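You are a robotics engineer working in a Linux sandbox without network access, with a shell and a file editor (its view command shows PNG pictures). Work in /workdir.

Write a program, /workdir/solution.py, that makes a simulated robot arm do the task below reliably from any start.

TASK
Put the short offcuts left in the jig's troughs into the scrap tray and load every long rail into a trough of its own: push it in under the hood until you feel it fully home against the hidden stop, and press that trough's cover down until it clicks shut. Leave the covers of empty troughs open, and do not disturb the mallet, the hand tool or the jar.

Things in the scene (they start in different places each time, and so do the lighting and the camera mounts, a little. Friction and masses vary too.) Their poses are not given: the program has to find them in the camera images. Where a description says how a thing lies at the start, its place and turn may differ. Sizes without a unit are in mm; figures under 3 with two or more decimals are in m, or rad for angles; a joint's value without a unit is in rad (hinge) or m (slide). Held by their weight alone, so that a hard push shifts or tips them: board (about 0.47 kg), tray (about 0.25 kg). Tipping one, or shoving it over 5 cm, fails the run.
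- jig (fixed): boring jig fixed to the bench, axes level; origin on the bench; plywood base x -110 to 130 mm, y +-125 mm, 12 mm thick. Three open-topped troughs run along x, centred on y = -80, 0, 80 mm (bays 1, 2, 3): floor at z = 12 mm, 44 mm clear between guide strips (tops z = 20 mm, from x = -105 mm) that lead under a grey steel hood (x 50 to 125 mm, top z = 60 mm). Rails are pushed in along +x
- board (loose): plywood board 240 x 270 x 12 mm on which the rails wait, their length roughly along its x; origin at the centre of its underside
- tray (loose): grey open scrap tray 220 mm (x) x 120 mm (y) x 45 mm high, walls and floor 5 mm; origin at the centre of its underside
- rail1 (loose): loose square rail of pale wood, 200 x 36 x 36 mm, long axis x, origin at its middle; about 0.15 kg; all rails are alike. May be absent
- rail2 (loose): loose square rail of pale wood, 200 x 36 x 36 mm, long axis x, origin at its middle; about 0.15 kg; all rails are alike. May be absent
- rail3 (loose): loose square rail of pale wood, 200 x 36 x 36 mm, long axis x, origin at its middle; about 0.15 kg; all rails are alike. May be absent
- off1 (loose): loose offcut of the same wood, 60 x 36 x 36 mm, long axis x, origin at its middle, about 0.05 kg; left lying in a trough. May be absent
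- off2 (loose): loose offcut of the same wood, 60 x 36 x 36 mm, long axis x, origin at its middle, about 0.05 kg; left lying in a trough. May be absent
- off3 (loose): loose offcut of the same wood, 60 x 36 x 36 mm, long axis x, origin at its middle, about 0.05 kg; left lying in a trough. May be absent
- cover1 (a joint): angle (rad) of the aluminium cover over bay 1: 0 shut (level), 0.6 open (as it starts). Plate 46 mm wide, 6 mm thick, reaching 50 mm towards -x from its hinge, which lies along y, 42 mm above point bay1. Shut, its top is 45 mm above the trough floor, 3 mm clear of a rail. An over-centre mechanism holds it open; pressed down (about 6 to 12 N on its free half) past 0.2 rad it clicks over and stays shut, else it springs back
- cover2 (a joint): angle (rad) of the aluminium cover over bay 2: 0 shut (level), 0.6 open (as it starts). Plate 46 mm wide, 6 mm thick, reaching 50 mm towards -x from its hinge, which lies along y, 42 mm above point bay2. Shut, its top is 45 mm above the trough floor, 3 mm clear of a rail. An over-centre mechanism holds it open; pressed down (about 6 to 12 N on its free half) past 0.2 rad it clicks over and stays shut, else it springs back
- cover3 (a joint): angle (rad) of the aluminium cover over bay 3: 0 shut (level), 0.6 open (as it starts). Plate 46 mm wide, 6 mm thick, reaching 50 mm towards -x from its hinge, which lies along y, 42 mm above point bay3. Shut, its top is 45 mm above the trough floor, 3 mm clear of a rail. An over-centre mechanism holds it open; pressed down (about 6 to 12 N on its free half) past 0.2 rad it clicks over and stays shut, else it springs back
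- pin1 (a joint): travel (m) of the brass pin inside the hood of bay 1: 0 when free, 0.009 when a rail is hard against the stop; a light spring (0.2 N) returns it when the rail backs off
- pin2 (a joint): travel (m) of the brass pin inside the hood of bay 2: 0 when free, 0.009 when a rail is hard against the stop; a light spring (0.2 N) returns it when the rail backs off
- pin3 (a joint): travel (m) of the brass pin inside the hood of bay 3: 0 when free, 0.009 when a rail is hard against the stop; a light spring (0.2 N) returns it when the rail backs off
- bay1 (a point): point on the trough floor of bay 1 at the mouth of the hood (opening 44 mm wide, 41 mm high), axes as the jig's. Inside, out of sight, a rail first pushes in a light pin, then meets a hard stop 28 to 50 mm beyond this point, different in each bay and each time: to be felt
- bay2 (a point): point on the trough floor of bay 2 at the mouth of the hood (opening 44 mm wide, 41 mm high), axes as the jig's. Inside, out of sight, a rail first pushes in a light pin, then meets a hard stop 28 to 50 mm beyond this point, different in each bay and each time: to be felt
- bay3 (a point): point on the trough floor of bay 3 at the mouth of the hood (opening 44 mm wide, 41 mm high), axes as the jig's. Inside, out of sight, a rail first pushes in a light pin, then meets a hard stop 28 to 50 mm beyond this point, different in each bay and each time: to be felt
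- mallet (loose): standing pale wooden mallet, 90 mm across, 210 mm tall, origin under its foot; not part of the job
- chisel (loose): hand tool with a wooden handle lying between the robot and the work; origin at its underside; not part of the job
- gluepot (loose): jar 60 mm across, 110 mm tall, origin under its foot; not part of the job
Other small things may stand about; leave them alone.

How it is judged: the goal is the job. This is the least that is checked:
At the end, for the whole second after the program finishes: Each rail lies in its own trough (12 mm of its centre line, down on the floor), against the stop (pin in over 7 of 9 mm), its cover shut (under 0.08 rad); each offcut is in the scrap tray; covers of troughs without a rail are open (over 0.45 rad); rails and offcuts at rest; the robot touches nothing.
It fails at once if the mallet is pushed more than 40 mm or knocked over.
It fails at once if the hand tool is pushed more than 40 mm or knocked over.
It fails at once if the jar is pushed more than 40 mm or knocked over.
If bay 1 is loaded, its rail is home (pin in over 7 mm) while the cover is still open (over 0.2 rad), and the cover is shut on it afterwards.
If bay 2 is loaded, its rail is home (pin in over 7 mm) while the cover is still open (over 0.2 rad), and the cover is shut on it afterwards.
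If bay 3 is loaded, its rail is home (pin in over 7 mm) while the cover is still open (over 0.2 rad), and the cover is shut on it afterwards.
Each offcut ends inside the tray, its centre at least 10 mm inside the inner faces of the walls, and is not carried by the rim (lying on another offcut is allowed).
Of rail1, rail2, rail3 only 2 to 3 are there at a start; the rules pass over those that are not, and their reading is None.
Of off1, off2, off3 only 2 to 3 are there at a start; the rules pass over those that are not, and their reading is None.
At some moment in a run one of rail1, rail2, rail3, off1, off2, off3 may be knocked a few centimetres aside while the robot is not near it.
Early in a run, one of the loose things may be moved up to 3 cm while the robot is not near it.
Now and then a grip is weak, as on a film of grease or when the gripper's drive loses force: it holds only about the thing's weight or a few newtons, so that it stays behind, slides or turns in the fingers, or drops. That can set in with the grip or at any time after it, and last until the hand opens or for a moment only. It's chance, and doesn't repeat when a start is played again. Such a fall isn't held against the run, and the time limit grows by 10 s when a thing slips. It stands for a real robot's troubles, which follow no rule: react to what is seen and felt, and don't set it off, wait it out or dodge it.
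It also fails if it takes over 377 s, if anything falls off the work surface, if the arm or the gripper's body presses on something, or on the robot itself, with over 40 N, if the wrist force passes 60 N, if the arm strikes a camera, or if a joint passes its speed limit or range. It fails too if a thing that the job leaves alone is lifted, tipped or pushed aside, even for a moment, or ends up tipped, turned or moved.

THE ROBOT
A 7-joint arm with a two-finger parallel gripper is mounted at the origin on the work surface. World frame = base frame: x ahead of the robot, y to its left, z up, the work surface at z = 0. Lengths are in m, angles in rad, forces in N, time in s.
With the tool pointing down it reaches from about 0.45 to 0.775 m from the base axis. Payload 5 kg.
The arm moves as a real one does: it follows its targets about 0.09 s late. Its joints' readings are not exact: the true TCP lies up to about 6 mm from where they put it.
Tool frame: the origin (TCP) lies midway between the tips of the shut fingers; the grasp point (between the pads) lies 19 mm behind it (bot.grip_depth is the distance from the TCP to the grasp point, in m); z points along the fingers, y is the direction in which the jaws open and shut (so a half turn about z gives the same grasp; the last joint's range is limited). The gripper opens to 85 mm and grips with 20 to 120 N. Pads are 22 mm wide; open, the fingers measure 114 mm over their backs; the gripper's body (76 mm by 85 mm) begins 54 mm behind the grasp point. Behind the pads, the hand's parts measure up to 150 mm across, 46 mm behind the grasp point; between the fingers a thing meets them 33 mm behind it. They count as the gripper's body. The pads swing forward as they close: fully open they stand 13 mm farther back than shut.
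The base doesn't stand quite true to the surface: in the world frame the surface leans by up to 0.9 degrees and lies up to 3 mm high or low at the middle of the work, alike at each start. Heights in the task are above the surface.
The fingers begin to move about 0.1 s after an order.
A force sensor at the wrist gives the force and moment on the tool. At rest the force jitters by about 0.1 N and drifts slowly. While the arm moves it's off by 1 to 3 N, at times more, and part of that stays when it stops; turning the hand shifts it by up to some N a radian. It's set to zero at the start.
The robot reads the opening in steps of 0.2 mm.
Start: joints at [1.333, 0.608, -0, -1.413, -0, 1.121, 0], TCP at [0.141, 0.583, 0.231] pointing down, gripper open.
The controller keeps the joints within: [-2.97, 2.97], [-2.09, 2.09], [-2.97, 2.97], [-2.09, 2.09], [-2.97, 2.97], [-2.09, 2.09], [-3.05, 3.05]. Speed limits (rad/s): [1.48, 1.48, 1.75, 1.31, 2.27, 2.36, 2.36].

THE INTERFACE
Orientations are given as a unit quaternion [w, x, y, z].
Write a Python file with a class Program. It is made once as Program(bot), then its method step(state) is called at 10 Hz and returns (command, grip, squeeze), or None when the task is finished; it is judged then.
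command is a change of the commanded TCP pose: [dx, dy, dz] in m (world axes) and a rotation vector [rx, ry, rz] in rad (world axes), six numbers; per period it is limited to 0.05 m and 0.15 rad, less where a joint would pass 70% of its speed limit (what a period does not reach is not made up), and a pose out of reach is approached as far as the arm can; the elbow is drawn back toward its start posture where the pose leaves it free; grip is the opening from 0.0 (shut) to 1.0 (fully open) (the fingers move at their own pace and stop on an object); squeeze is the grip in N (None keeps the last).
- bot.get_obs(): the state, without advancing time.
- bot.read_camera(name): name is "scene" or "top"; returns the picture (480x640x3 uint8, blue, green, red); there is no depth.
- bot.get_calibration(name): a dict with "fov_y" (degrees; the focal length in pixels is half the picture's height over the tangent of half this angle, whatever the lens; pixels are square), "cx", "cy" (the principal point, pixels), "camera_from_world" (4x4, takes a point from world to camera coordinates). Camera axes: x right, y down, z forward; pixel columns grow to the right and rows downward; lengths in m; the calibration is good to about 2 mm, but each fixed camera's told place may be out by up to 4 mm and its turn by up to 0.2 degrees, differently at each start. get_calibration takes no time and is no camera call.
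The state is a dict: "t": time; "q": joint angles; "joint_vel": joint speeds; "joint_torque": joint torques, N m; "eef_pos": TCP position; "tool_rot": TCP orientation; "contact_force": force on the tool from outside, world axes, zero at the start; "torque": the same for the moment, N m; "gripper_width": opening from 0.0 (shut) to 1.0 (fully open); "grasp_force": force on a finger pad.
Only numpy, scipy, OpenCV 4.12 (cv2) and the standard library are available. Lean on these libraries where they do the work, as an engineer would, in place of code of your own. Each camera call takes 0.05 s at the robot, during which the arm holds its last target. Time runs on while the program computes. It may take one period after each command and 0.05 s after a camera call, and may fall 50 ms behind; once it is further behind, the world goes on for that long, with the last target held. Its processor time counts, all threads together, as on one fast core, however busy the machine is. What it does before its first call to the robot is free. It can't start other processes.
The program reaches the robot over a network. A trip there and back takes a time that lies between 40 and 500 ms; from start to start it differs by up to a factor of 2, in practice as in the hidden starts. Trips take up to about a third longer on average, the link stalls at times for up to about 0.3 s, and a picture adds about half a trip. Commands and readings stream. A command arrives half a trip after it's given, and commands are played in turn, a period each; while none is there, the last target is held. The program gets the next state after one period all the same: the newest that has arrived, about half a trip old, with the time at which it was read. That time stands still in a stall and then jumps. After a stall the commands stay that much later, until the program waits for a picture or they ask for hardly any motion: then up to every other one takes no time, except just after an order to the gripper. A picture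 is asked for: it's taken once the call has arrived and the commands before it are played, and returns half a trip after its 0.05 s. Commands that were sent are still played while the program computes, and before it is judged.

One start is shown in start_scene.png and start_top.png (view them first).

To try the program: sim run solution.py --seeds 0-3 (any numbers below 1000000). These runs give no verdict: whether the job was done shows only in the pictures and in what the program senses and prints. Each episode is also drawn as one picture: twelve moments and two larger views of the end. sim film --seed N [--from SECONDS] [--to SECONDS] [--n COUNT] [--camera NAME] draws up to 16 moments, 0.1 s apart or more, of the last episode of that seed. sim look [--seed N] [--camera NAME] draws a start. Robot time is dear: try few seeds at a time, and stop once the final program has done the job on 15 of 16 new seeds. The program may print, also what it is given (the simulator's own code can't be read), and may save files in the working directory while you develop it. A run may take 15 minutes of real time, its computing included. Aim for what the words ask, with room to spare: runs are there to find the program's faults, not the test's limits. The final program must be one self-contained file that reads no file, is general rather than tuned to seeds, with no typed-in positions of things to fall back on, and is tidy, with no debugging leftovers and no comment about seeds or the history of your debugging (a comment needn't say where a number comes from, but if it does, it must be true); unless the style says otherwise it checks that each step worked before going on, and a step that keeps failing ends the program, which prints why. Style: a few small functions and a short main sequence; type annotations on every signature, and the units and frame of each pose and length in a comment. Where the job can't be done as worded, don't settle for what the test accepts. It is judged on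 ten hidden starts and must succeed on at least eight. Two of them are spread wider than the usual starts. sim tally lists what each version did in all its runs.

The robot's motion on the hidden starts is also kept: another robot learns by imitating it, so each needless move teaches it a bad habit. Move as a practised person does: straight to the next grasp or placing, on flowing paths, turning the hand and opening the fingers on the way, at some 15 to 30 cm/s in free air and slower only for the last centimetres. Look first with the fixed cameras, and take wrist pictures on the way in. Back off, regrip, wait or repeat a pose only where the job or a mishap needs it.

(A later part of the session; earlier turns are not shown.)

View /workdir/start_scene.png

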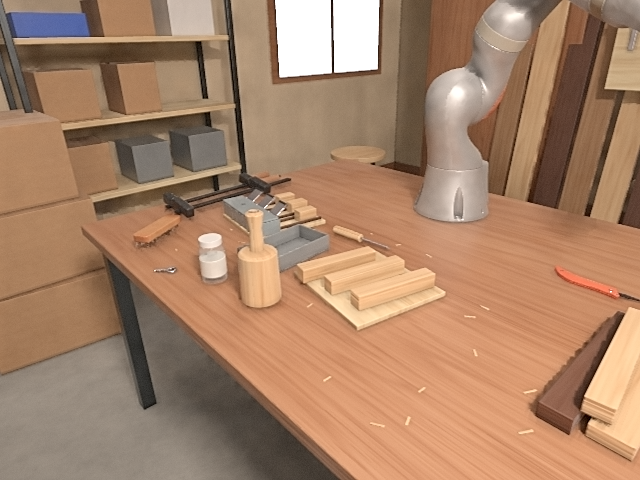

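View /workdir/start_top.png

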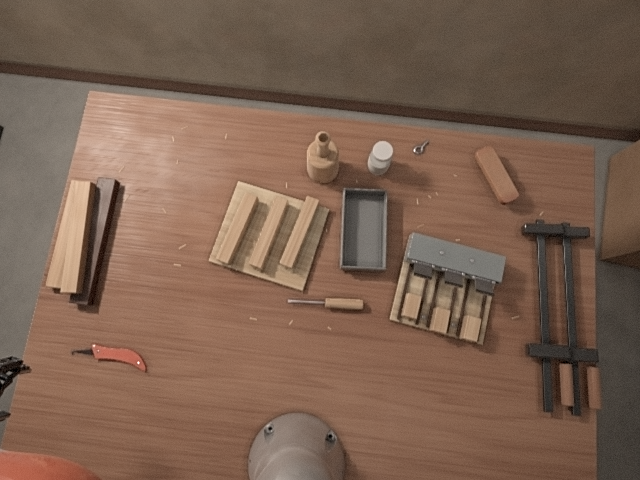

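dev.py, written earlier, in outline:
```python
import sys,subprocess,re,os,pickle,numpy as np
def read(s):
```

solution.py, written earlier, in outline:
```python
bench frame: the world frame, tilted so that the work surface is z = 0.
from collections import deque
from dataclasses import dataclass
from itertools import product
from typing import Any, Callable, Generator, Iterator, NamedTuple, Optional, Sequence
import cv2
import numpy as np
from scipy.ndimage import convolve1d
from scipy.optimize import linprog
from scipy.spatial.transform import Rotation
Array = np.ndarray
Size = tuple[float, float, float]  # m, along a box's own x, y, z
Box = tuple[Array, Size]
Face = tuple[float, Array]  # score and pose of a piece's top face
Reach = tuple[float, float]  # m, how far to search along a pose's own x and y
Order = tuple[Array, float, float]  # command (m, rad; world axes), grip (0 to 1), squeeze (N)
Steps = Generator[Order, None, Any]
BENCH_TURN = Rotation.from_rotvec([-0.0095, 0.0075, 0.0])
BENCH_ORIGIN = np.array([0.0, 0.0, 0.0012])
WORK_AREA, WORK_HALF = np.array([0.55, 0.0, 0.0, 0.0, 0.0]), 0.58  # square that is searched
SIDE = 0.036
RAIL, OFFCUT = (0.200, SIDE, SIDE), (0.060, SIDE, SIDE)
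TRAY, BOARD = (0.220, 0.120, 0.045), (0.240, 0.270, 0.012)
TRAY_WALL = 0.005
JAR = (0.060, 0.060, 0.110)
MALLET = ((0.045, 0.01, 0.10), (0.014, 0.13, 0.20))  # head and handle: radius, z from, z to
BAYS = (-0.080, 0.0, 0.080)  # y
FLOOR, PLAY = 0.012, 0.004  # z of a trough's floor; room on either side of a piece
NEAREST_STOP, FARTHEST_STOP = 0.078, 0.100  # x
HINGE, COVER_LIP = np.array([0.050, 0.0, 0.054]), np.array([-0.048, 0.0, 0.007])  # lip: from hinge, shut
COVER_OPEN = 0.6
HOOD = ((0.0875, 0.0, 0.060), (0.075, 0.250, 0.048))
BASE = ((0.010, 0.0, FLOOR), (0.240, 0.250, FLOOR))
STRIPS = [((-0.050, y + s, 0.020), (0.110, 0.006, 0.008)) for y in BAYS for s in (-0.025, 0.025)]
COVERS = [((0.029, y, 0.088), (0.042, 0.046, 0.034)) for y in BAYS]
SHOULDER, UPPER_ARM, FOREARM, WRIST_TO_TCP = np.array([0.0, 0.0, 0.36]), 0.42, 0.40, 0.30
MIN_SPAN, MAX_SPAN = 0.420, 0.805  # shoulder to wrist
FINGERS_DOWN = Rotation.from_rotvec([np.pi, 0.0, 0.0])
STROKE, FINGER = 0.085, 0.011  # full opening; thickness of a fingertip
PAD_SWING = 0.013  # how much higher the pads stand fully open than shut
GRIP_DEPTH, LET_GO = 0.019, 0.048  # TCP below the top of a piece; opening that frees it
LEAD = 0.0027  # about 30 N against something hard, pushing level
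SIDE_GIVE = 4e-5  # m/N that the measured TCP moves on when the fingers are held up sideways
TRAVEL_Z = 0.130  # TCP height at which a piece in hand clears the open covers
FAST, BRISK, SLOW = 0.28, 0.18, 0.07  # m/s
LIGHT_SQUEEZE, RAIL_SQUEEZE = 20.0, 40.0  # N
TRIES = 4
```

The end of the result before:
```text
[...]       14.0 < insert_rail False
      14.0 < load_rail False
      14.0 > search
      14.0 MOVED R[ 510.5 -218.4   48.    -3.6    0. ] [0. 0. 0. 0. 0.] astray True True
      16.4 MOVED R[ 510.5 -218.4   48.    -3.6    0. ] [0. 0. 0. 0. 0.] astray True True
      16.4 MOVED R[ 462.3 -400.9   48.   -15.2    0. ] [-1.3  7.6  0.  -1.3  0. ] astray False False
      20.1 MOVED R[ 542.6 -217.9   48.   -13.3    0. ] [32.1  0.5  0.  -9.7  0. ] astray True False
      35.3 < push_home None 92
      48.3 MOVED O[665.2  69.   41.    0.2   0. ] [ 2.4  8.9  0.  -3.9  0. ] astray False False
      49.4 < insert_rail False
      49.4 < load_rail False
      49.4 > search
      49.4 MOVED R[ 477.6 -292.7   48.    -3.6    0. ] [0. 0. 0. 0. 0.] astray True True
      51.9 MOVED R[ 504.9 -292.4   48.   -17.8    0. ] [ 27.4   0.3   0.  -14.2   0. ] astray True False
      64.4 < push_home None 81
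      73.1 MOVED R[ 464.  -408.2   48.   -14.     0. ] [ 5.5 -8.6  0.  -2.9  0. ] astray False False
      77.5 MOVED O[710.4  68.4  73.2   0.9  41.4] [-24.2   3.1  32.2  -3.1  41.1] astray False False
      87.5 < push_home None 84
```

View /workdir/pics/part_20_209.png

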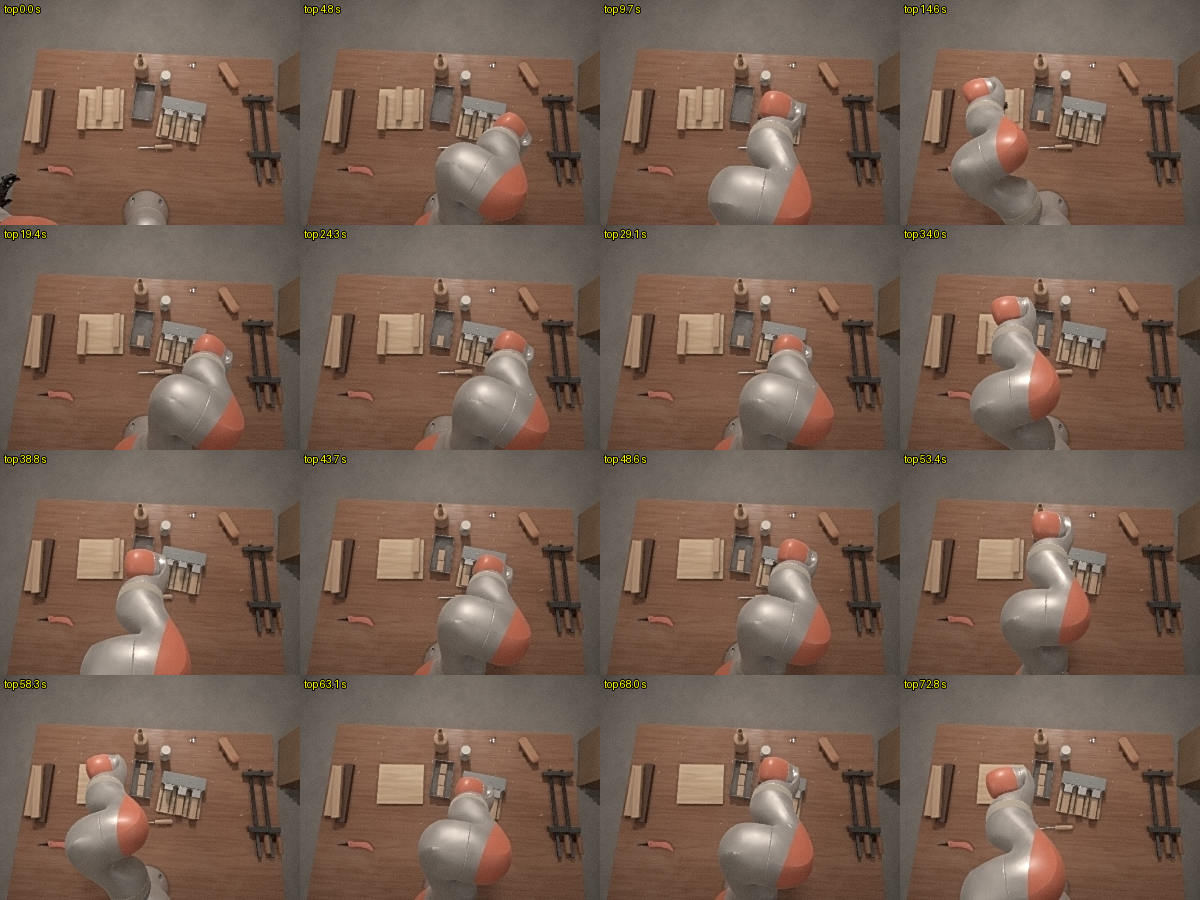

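```bash
cd /workdir && sim film --seed 209 --from 61 --to 66 --n 4; sim film --seed 209 --from 61 --to 68.5 --n 16; cat tv.py; cat > t206.py <<'E'
from solution import *
from dev import read
import cv2
np.set_printoptions(precision=1,suppress=True,linewidth=200)
class B:
    def __init__(s,p):s.p=p
    def read_camera(s,n):return s.p[3]
    def get_calibration(s,n):return s.p[4]
P=[x for x in read(206) if x[0]=='pic' and x[2]=='top']
print([x[1] for x in read(206) if x[0]=='ev' and 'INIT' in x[1]])
O=[]
c=np.array([.463,-.408,.048,np.radians(-14),0])
for p in P[:14]:
    v=View(B(p),'top')
    if hidden(v,p[5],(c,RAIL)):continue
    F=find_faces(v,RAIL,c,(.02,.02),.15)
    e=square_up(v,F[0][1],RAIL)
    print(p[1],F[0][0],F[0][1]*[1e3,1e3,1e3,57.3,1],e*[1e3,1e3,1e3,57.3,1])
    im=v.plan(p[3],c,np.array([.14,.05]),.0005)
    im=np.clip((im.astype(float)-im.mean((0,1)))*3+im.mean((0,1)),0,255).astype(np.uint8)
    q=local(c,place(e,[[x*.1,y*.018,0] for x,y in((1,1),(1,-1),(-1,-1),(-1,1))]))[:,:2]
    for a in ((q+[.14,.05])/.0005).astype(int):cv2.circle(im,tuple(map(int,a)),3,(0,0,255),-1)
    O.append(im)
O=O[:8]
cv2.imwrite('a.png',np.vstack([np.hstack(O[i:i+2]) for i in range(0,len(O)-1,2)]))
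E
python3 t206.py
```

View /workdir/pics/part_21_209.png

View /workdir/a.png

```text
picture: /workdir/pics/part_21_209.png
picture: /workdir/pics/part_22_209.png
from ut import load
from solution import *
import time,sys
cv2.setNumThreads(1)
np.set_printoptions(precision=3,suppress=True,linewidth=200)
class B:
    def __init__(s,d):s.d=d
    def read_camera(s,n):return s.d[n]
    def get_calibration(s,n):return s.d[n+'_cal']
def draw(im,v,pose,parts,col,k=2):
    for c,s in parts:
        for e in v.pixels(place(pose,box_edges(c,s,local(pose,v.eye)))):
            e=np.int32(((e+.5)*k-.5)*16);cv2.line(im,tuple(e[0]),tuple(e[1]),col,1,cv2.LINE_AA,4)
NR=[3,2,2,3,3,2,3,3,3,3,3,3, 3,2,3,3,2,3,3,3,3,3,2,3];NO=[3,2,2,2,2,2,3,3,2,2,3,2, 3,2,3,2,2,3,3,3,3,3,2,3]
if __name__=='__main__':
  O=[]
  for i in range(24):
    d=load(i);T=[time.process_time()];top=View(B(d),'top');sc=View(B(d),'scene');T+=[time.process_time()]
    jig=shifted(find_blob(top,top.grey,.06,(.11,.255),.04),(-.073,0,-.06))
    jig=refine(top,refine(top,jig,[HOOD,BASE],.3),[HOOD,BASE]+STRIPS,.3)
    tray=find_blob(top,top.grey,.045,TRAY,.02);board=find_blob(top,top.pale,.012,BOARD,.3);T+=[time.process_time()]
    m=find_mallet([top,sc]);T+=[time.process_time()]
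    print(i,jig,m,[s for p,s in blobs(top,top.pale,.012) if s.min()>.1],[s for p,s in blobs(top,top.grey,.045) if .2<s[0]<.25])
    im=cv2.resize(d['top'],None,fx=2,fy=2,interpolation=cv2.INTER_CUBIC)
    draw(im,top,np.r_[m,0,0],[((0,0,.1),(.07,.07,.1))],(255,0,0));draw(im,top,tray,[((0,0,0),TRAY)],(255,0,0))
    for size,area,half,turns,N in((RAIL,at_height(board,.048),.14,.9,NR[i]),(OFFCUT,shifted(jig,(-.05,0,.048)),.11,.3,NO[i])):
        K=find_faces(top,size,area,half,turns);T+=[time.process_time()];o=''
        for j,(s,p) in enumerate(K[:5]):
            q=refine(top,p,[((0,0,0),size)],.08)
            o+=(' | ' if j==N else ' ')+f'{s:.2f}({top.sample(top.colour,patch(p,size[0]-.012,.024,.003)).mean((0,1))[1]:.2f})'+(str(np.r_[local(p,q)[:2]*1e3,(q-p)[3]*57].round()) if j<N else '')
            draw(im,top,q,[((0,0,0),size)],(0,255,0) if j<N else (0,0,255))
        print('   ',N,o)
    O.append(im[220:720,230:1070])
  print(np.diff(T))
  for h in range(4):cv2.imwrite(f'v{h}.png',np.vstack([np.hstack(O[h*6+j*2:h*6+j*2+2]) for j in range(3)]))
['0.0 INIT jig [531.4 326.5   0.   -3.5   0. ] R[ 506.1 -301.9   48.   -17.9    0. ]0.53 R[ 539.6 -225.8   48.   -14.2    0. ]0.49 R[ 458.2 -400.1   48.   -14.2    0. ]0.38 O[469.5 250.2  48.   -3.6   0. ]0.61 O[485.5 409.5  48.   -3.6   0. ]0.52 O[468.5 330.4  48.   -3.6   0. ]0.47']
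0.0 0.38416132 [ 464.5 -402.2   48.   -14.     0. ] [ 465.6 -402.2   48.   -14.1    0. ]
3.975 0.34656158 [ 464.5 -402.2   48.   -14.     0. ] [ 458.5 -398.8   48.   -10.7    0. ]
9.225 0.38372082 [ 461.  -404.3   48.   -16.9    0. ] [ 462.1 -401.7   48.   -14.5    0. ]
16.4083 0.35158098 [ 464.7 -402.3   48.   -16.9    0. ] [ 458.5 -400.    48.   -14.9    0. ]
20.0917 0.41103804 [ 464.5 -402.2   48.   -14.     0. ] [ 458.5 -400.    48.   -13.7    0. ]
40.625 0.31894952 [ 464.5 -402.2   48.   -14.     0. ] [ 458.5 -399.6   48.   -11.2    0. ]
44.425 0.3683219 [ 464.5 -402.2   48.   -14.     0. ] [ 462.6 -401.4   48.   -14.5    0. ]
51.8667 0.3520644 [ 464.7 -402.3   48.   -16.9    0. ] [ 465.1 -401.9   48.   -15.4    0. ]
```

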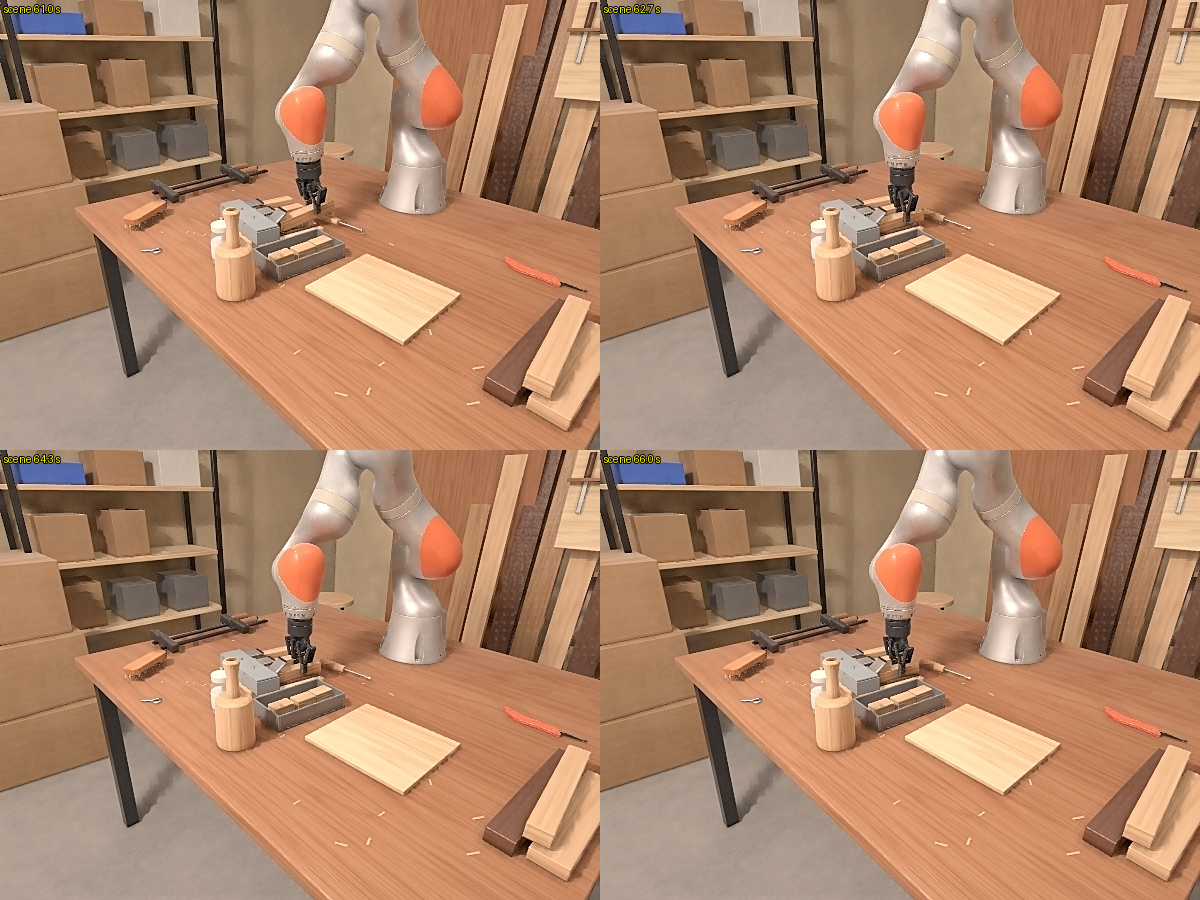

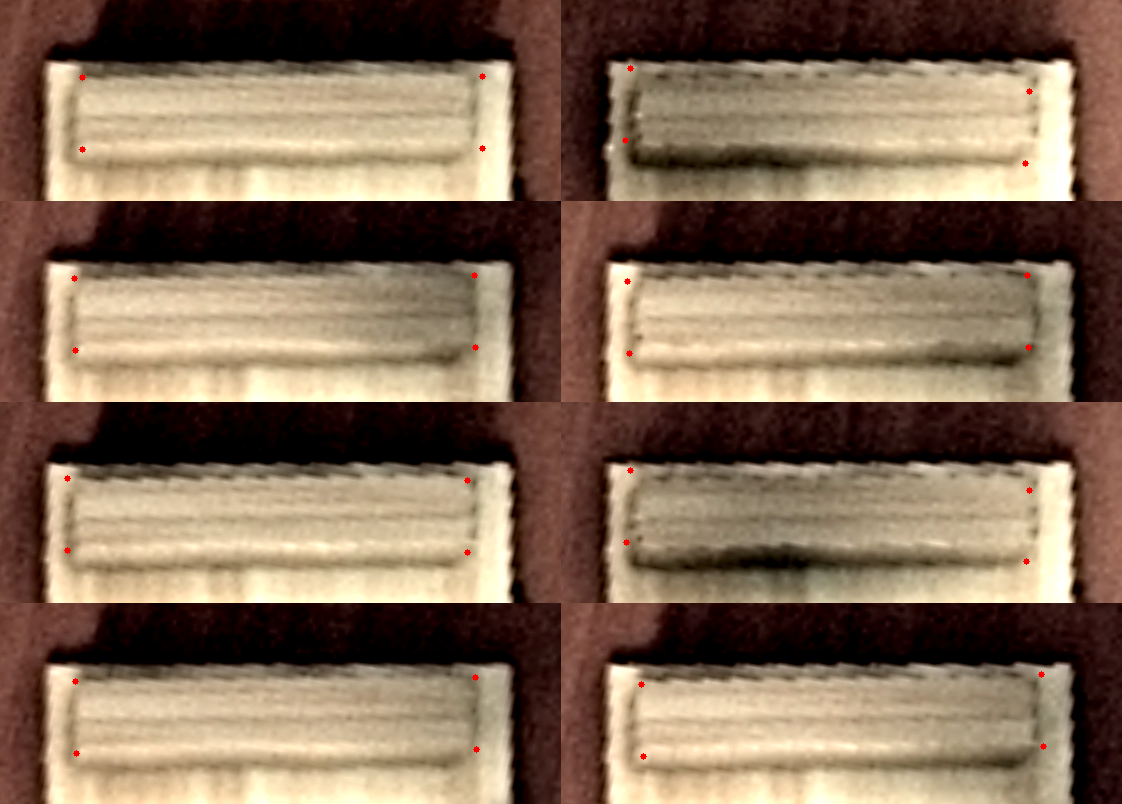

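```bash
cd /workdir && cat ut.py grab.py; sim look --seed 209 --camera top; cat > tch.py <<'E'
from tv import *
O=[]
for i in range(24):
    d=load(i);v=View(B(d),'top');j=find_jig(v)
    im=v.plan(d['top'],shifted(j,(-.17,0,.015)),np.array([.1,.2]),.001)
    for x,c in((-.122,(0,255,0)),(-.155,(0,255,255)),(-.175,(255,0,0))):
        u=int((x+.27)*1000);cv2.line(im,(u,100),(u,300),c,1)
    O.append(im)
cv2.imwrite('a.png',np.vstack([np.hstack(O[i:i+8]) for i in range(0,24,8)]))
E
python3 tch.py; python3 -c "
import cv2,numpy as np
im=cv2.imread('pics/part_22_209.png')
T=[cv2.resize(im[r*225+85:r*225+130,c*300+130:c*300+190],None,fx=6,fy=6,interpolation=cv2.INTER_CUBIC) for r in range(4) for c in range(4)]
cv2.imwrite('b.png',np.vstack([np.hstack(T[i:i+4]) for i in range(0,16,4)]))"; sim film --seed 209 --from 60.6 --to 62.4 --n 4;  sim film --seed 209 --from 66 --to 72.8 --n 4
```

View /workdir/a.png

View /workdir/b.png

```text
import pickle,cv2,numpy as np
def load(i): return pickle.load(open(f'data/s{i}.pkl','rb'))
def proj(cal,P):
    T=cal['camera_from_world'];f=240/np.tan(np.radians(cal['fov_y'])/2)
    c=P@T[:3,:3].T+T[:3,3]
    return c[...,:2]/c[...,2:]*f+[cal['cx'],cal['cy']]
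def rect(im,cal,z,x0=.35,x1=.9,y0=-.55,y1=.55,r=.001):
    X,Y=np.meshgrid(np.arange(x1,x0,-r),np.arange(y1,y0,-r),indexing='ij')
    uv=proj(cal,np.dstack([X,Y,X*0+z])).astype(np.float32)
    return cv2.remap(im,uv,None,cv2.INTER_CUBIC)
import numpy as np, cv2, pickle, os, time
class Program:
    def __init__(s, bot):
        s.bot=bot
    def step(s, st):
        b=s.bot
        d={'state':st}
        for n in('top','scene'):
            d[n]=b.read_camera(n); d[n+'_cal']=b.get_calibration(n); print(n,b.get_obs()['t'])
        d['top2']=b.read_camera('top')
        k=int(d['top'].astype(np.int64).sum())
        pickle.dump(d,open(f'data/g_{k}.pkl','wb'))
        print('KEY',k)
        return None
picture: /workdir/pics/look_1.png
picture: /workdir/pics/part_23_209.png
picture: /workdir/pics/part_24_209.png
```

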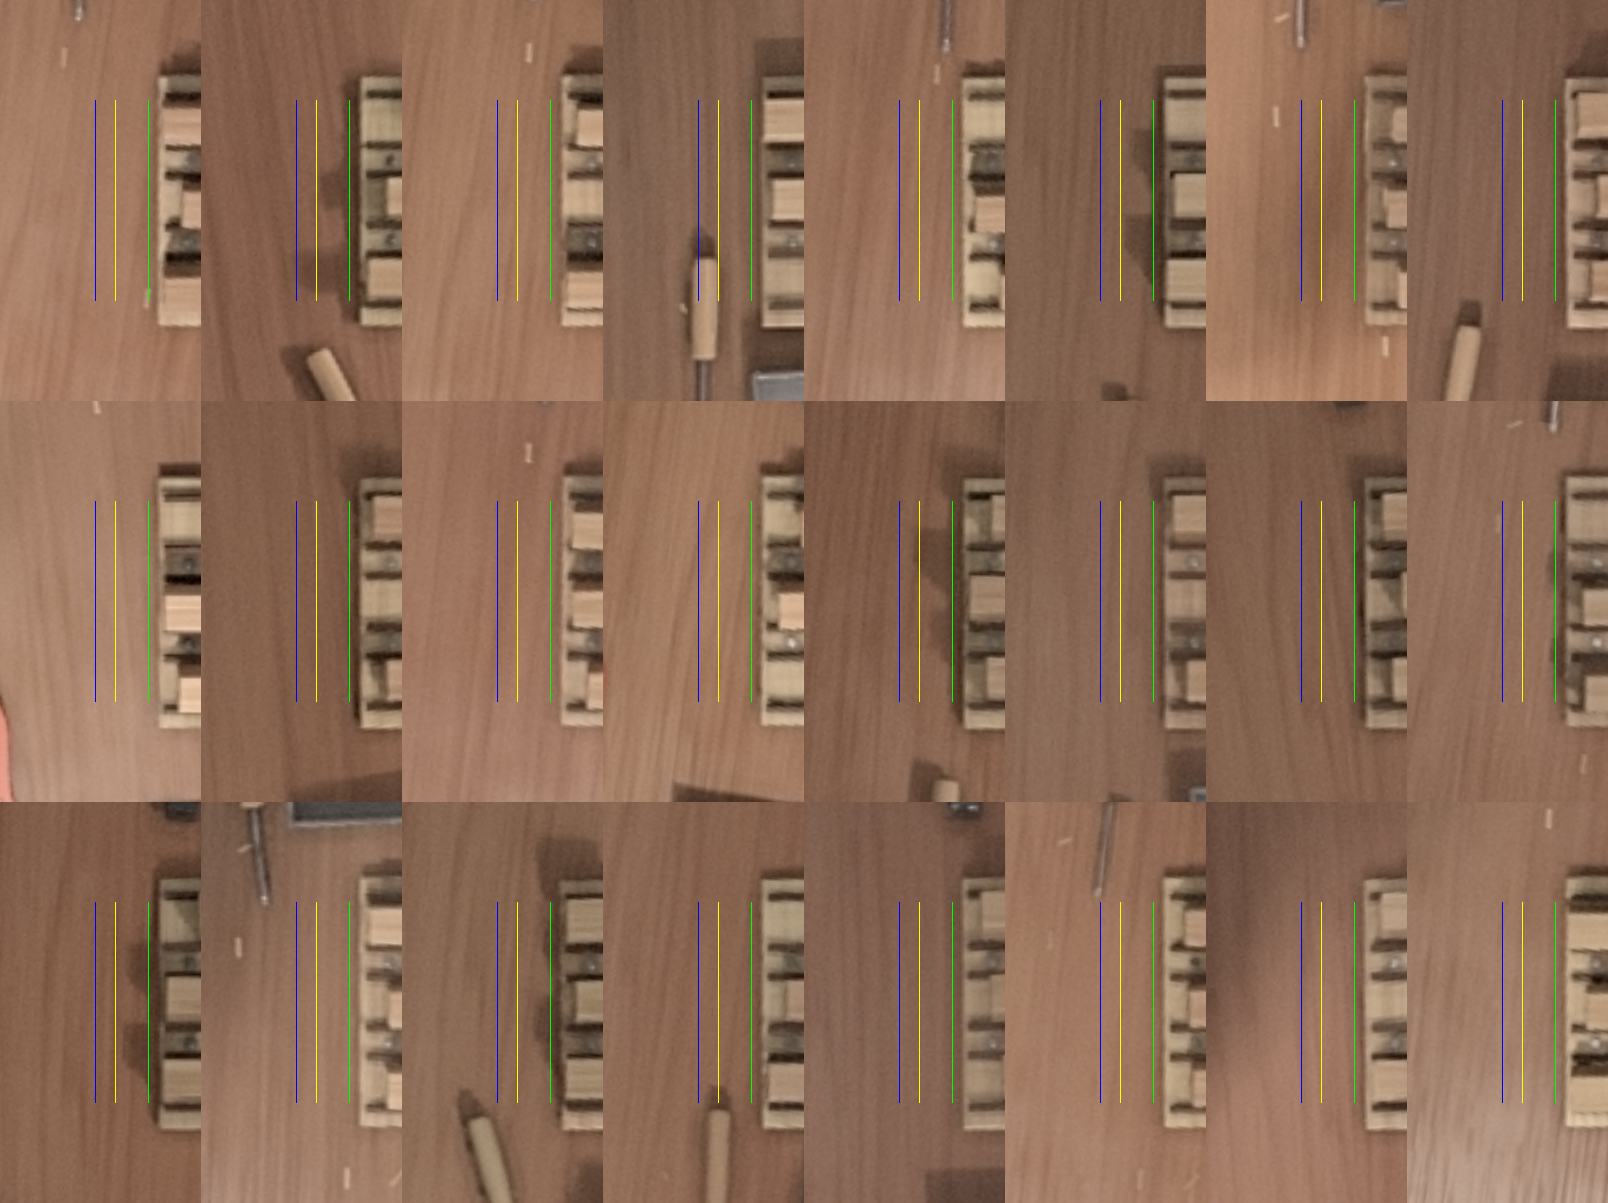

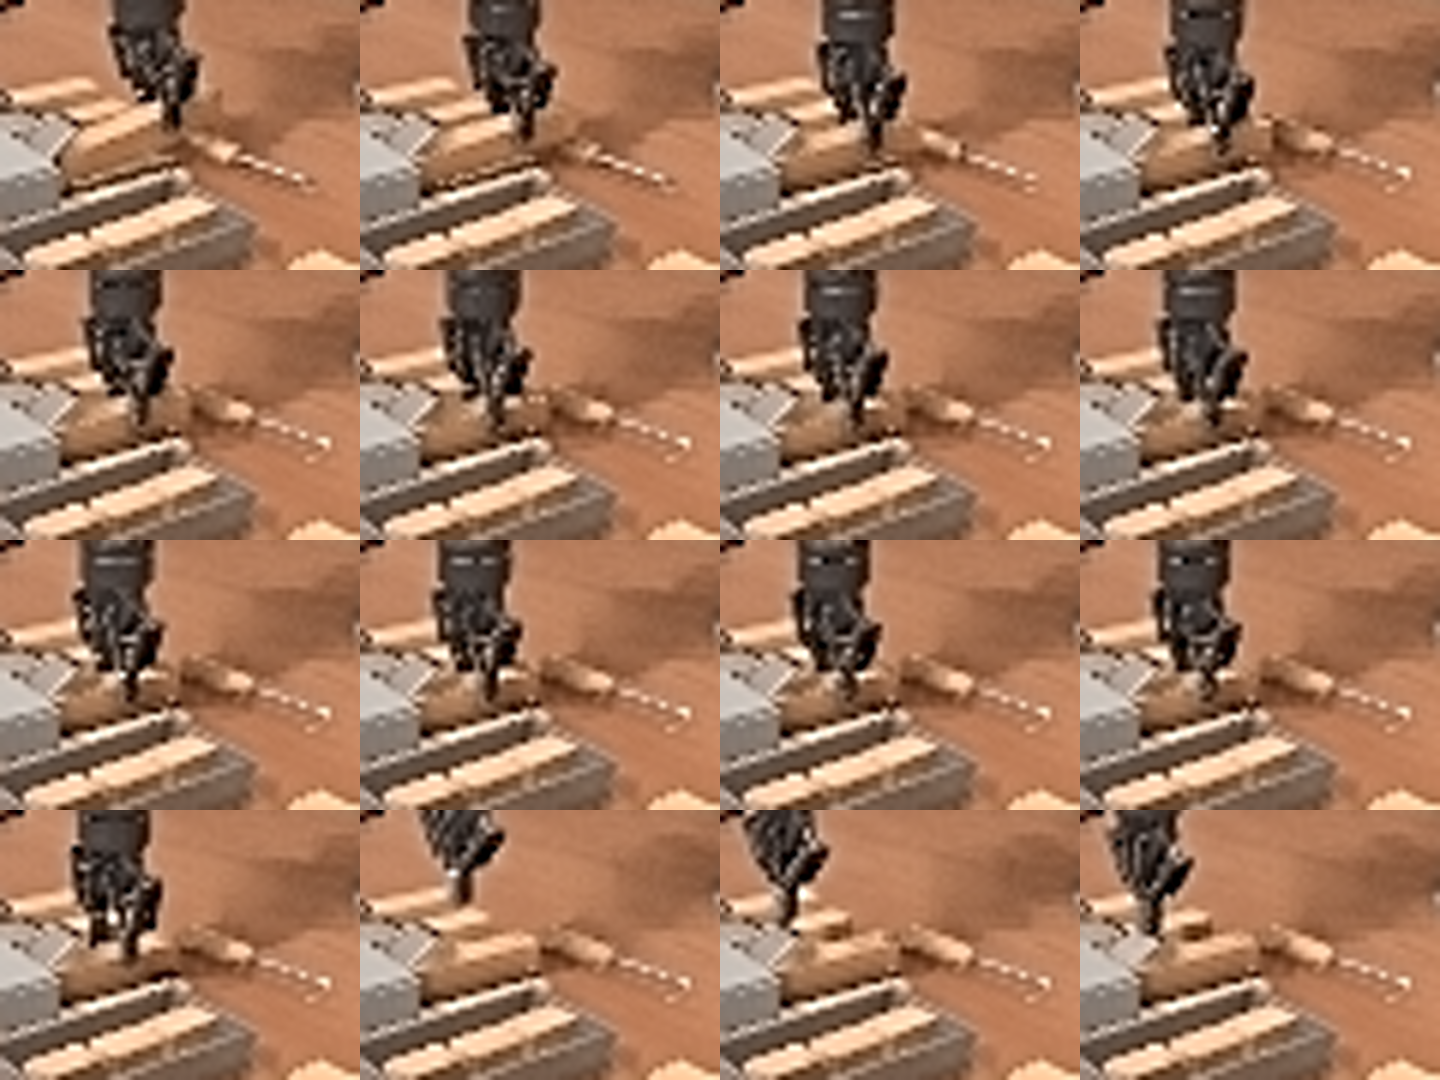

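```bash
cd /workdir && python3 dev.py rows 206 12.2 14.1; python3 dev.py rows 206 47.8 49.5;python3 dev.py rows 206 76.8 78.5; python3 -c "
import cv2,numpy as np
im=cv2.imread('pics/film_88_206.png');print(im.shape)
h=im.shape[0];b=im[h-450:]
p=cv2.imread('pics/part_19_206.png')
f=lambda a:cv2.resize(a,(720,600),interpolation=cv2.INTER_CUBIC)
cv2.imwrite('a.png',np.vstack([np.hstack([f(b[150:250,200:320]),f(b[200:300,980:1100])]),np.hstack([f(p[200:300,380:500]),f(p[200:300,980:1100])])]))"
```

View /workdir/a.png

```text
12.28 [  13.0 -545.2   25.4] 0.000 [  13.0 -545.2   36.9] F [-0.2  0.4  0.3] Ty -0.02 w67.9 0
12.38 [  13.0 -545.2   27.4] 0.000 [  13.0 -545.2   30.9] F [ 0.4 -0.2  0.3] Ty -0.03 w67.9 0
12.48 [  13.0 -545.2   29.0] 0.000 [  12.9 -545.1   26.3] F [-0.1 -0.0 -0.1] Ty -0.04 w67.9 0
12.55 [  13.0 -545.2   29.0] 0.000 [  12.9 -545.1   24.6] F [-0.3  0.3 -0.0] Ty -0.00 w67.9 0
12.7 MOVED O[601.1  64.4  41.    1.8   0. ] [ 0.2  8.6  0.  -2.3  0. ] astray False False
12.7 look ---OO 
12.69 [  13.0 -545.2   29.0] 0.000 [  13.0 -545.2   23.2] F [ 0.3  0.4 -0.4] Ty -0.01 w67.9 0
13.3 < pick [ 0.   0.2 -0. ]
13.3 > insert_rail
13.28 [  13.0 -545.2   30.2] 0.000 [  13.1 -545.3   29.1] F [ 0.3 -1.8  0.9] Ty 0.00 w35.5 20
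13.36 [  13.0 -545.2   34.9] 0.000 [  13.0 -545.2   29.0] F [ 0.2 -0.1 -0.5] Ty -0.03 w35.7 10
13.50 [  13.0 -545.2   44.7] 0.000 [  13.0 -545.1   29.0] F [ 0.6  0.1 -0.5] Ty -0.11 w35.7 6
13.61 [  13.0 -545.2   59.3] 0.000 [  13.0 -545.1   29.8] F [-0.1  0.2 -1.2] Ty -0.03 w35.7 5
13.71 [  13.0 -545.2   76.7] 0.000 [  12.9 -545.1   33.3] F [ 0.4  0.6 -1.8] Ty -0.05 w35.7 5
13.79 [  13.0 -545.1   94.6] 0.000 [  12.9 -545.1   39.1] F [ 0.2  0.4 -1.4] Ty -0.01 w35.7 4
13.90 [  12.3 -542.1  110.7] 0.001 [  12.9 -545.1   50.9] F [ 0.1  0.1 -0.0] Ty -0.04 w35.3 5
14.0 < insert_rail False
14.0 < load_rail False
14.0 > search
14.0 MOVED R[ 510.5 -218.4   48.    -3.6    0. ] [0. 0. 0. 0. 0.] astray True True
14.0 look ---OO 
14.01 [  12.3 -542.1  112.5] 0.001 [  13.0 -545.1   67.8] F [-0.3  0.6 -0.4] Ty -0.02 w18.2 0
47.80 [ -15.2 -621.4   23.0] 0.000 [ -15.3 -621.4   32.8] F [-0.2  0.5 -0.4] Ty -0.02 w67.9 0
47.88 [ -15.2 -621.4   25.4] 0.000 [ -15.3 -621.4   28.8] F [ 0.5  0.5 -0.4] Ty -0.05 w67.9 0
48.02 [ -15.2 -621.4   27.4] 0.000 [ -15.3 -621.3   24.4] F [ 0.5  0.2 -0.2] Ty -0.02 w67.9 0
48.10 [ -15.2 -621.4   29.0] 0.000 [ -15.3 -621.4   23.4] F [-0.1 -0.2  0.1] Ty -0.03 w67.9 0
48.19 [ -15.2 -621.4   29.0] 0.000 [ -15.3 -621.3   23.3] F [ 0.4 -0.1 -0.2] Ty -0.04 w67.9 0
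48.3 MOVED O[665.2  69.   41.    0.2   0. ] [ 2.4  8.9  0.  -3.9  0. ] astray False False
48.3 look --O 
48.32 [ -15.2 -621.4   29.0] 0.000 [ -15.2 -621.4   25.7] F [0.2 0.4 0.3] Ty -0.04 w60.4 0
48.8 < pick [-0.2  0.4 -0.4]
48.8 > insert_rail
48.75 [ -15.2 -621.4   30.2] 0.000 [ -15.2 -621.5   29.1] F [0.2 1.8 0.3] Ty -0.10 w35.5 20
48.86 [ -15.2 -621.4   34.9] 0.000 [ -15.2 -621.4   29.0] F [0.2 0.1 0.2] Ty -0.03 w35.7 6
48.95 [ -15.2 -621.4   44.7] 0.000 [ -15.2 -621.3   29.0] F [ 0.5  0.5 -0.2] Ty -0.08 w35.7 5
49.06 [ -15.2 -621.4   59.3] 0.000 [ -15.3 -621.3   29.8] F [ 0.4 -0.2 -0.6] Ty -0.04 w35.7 5
49.13 [ -15.2 -621.4   76.7] 0.000 [ -15.3 -621.3   32.2] F [ 0.5  0.4 -0.8] Ty -0.05 w35.7 4
49.26 [ -15.2 -621.3   94.6] 0.000 [ -15.3 -621.3   41.1] F [0.8 1.1 1.5] Ty -0.04 w35.7 3
49.35 [ -15.8 -618.2  110.7] 0.001 [ -15.4 -621.3   49.9] F [ 0.0 -0.3 -1.7] Ty 0.00 w35.5 4
49.4 < insert_rail False
49.4 < load_rail False
49.4 > search
49.4 MOVED R[ 477.6 -292.7   48.    -3.6    0. ] [0. 0. 0. 0. 0.] astray True True
49.4 look --O 
49.44 [ -15.8 -618.2  112.5] 0.001 [ -15.3 -621.3   63.6] F [-0.2  0.8 -0.8] Ty -0.01 w22.2 0
76.87 [ -51.1 -732.1   23.7] 0.000 [ -51.2 -732.1   43.8] F [-0.1 -0.2  0.1] Ty -0.04 w67.9 0
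76.97 [ -51.1 -732.1   23.0] 0.000 [ -51.2 -732.1   36.6] F [-0.1 -0.1  0.4] Ty -0.03 w67.9 0
77.03 [ -51.1 -732.1   23.0] 0.000 [ -51.1 -732.1   33.0] F [-0.2  0.1  0.2] Ty -0.02 w67.9 0
77.13 [ -51.1 -732.1   25.4] 0.000 [ -51.2 -732.1   27.5] F [ 0.4  0.6 -0.3] Ty -0.06 w67.9 0
77.25 [ -51.1 -732.1   27.4] 0.000 [ -51.2 -732.1   24.2] F [-0.3  0.2  0.5] Ty -0.04 w67.9 0
77.36 [ -51.1 -732.1   29.0] 0.000 [ -51.2 -732.1   23.1] F [ 0.3  0.1 -0.1] Ty -0.04 w67.9 0
77.46 [ -51.1 -732.1   29.0] 0.000 [ -51.2 -732.0   23.4] F [ 0.1  0.3 -0.2] Ty -0.02 w67.9 0
77.5 MOVED O[710.4  68.4  73.2   0.9  41.4] [-24.2   3.1  32.2  -3.1  41.1] astray False False
77.5 look - 
77.54 [ -51.1 -732.1   29.0] 0.000 [ -51.1 -732.1   25.0] F [ 0.0 -0.1  0.4] Ty -0.02 w61.4 0
78.1 < pick [-0.1  0.1  0.2]
78.1 > insert_rail
78.08 [ -51.1 -732.1   30.2] 0.000 [ -51.1 -732.3   29.1] F [-0.0 -0.7  2.7] Ty 0.06 w35.7 20
78.17 [ -51.1 -732.1   34.9] 0.000 [ -51.1 -732.3   29.1] F [-0.2 -0.8  2.8] Ty 0.05 w35.7 20
78.22 [ -51.1 -732.1   44.7] 0.000 [ -51.1 -732.3   29.1] F [ 0.2 -0.6  2.6] Ty 0.03 w35.7 20
78.37 [ -51.1 -732.1   59.3] 0.000 [ -51.1 -732.1   29.5] F [ 0.2  0.5 -2.1] Ty 0.02 w35.1 40
78.45 [ -51.1 -732.1   76.7] 0.000 [ -51.3 -732.0   31.2] F [ 0.5  0.8 -2.7] Ty 0.06 w35.1 40
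(1125, 1200, 3)
```

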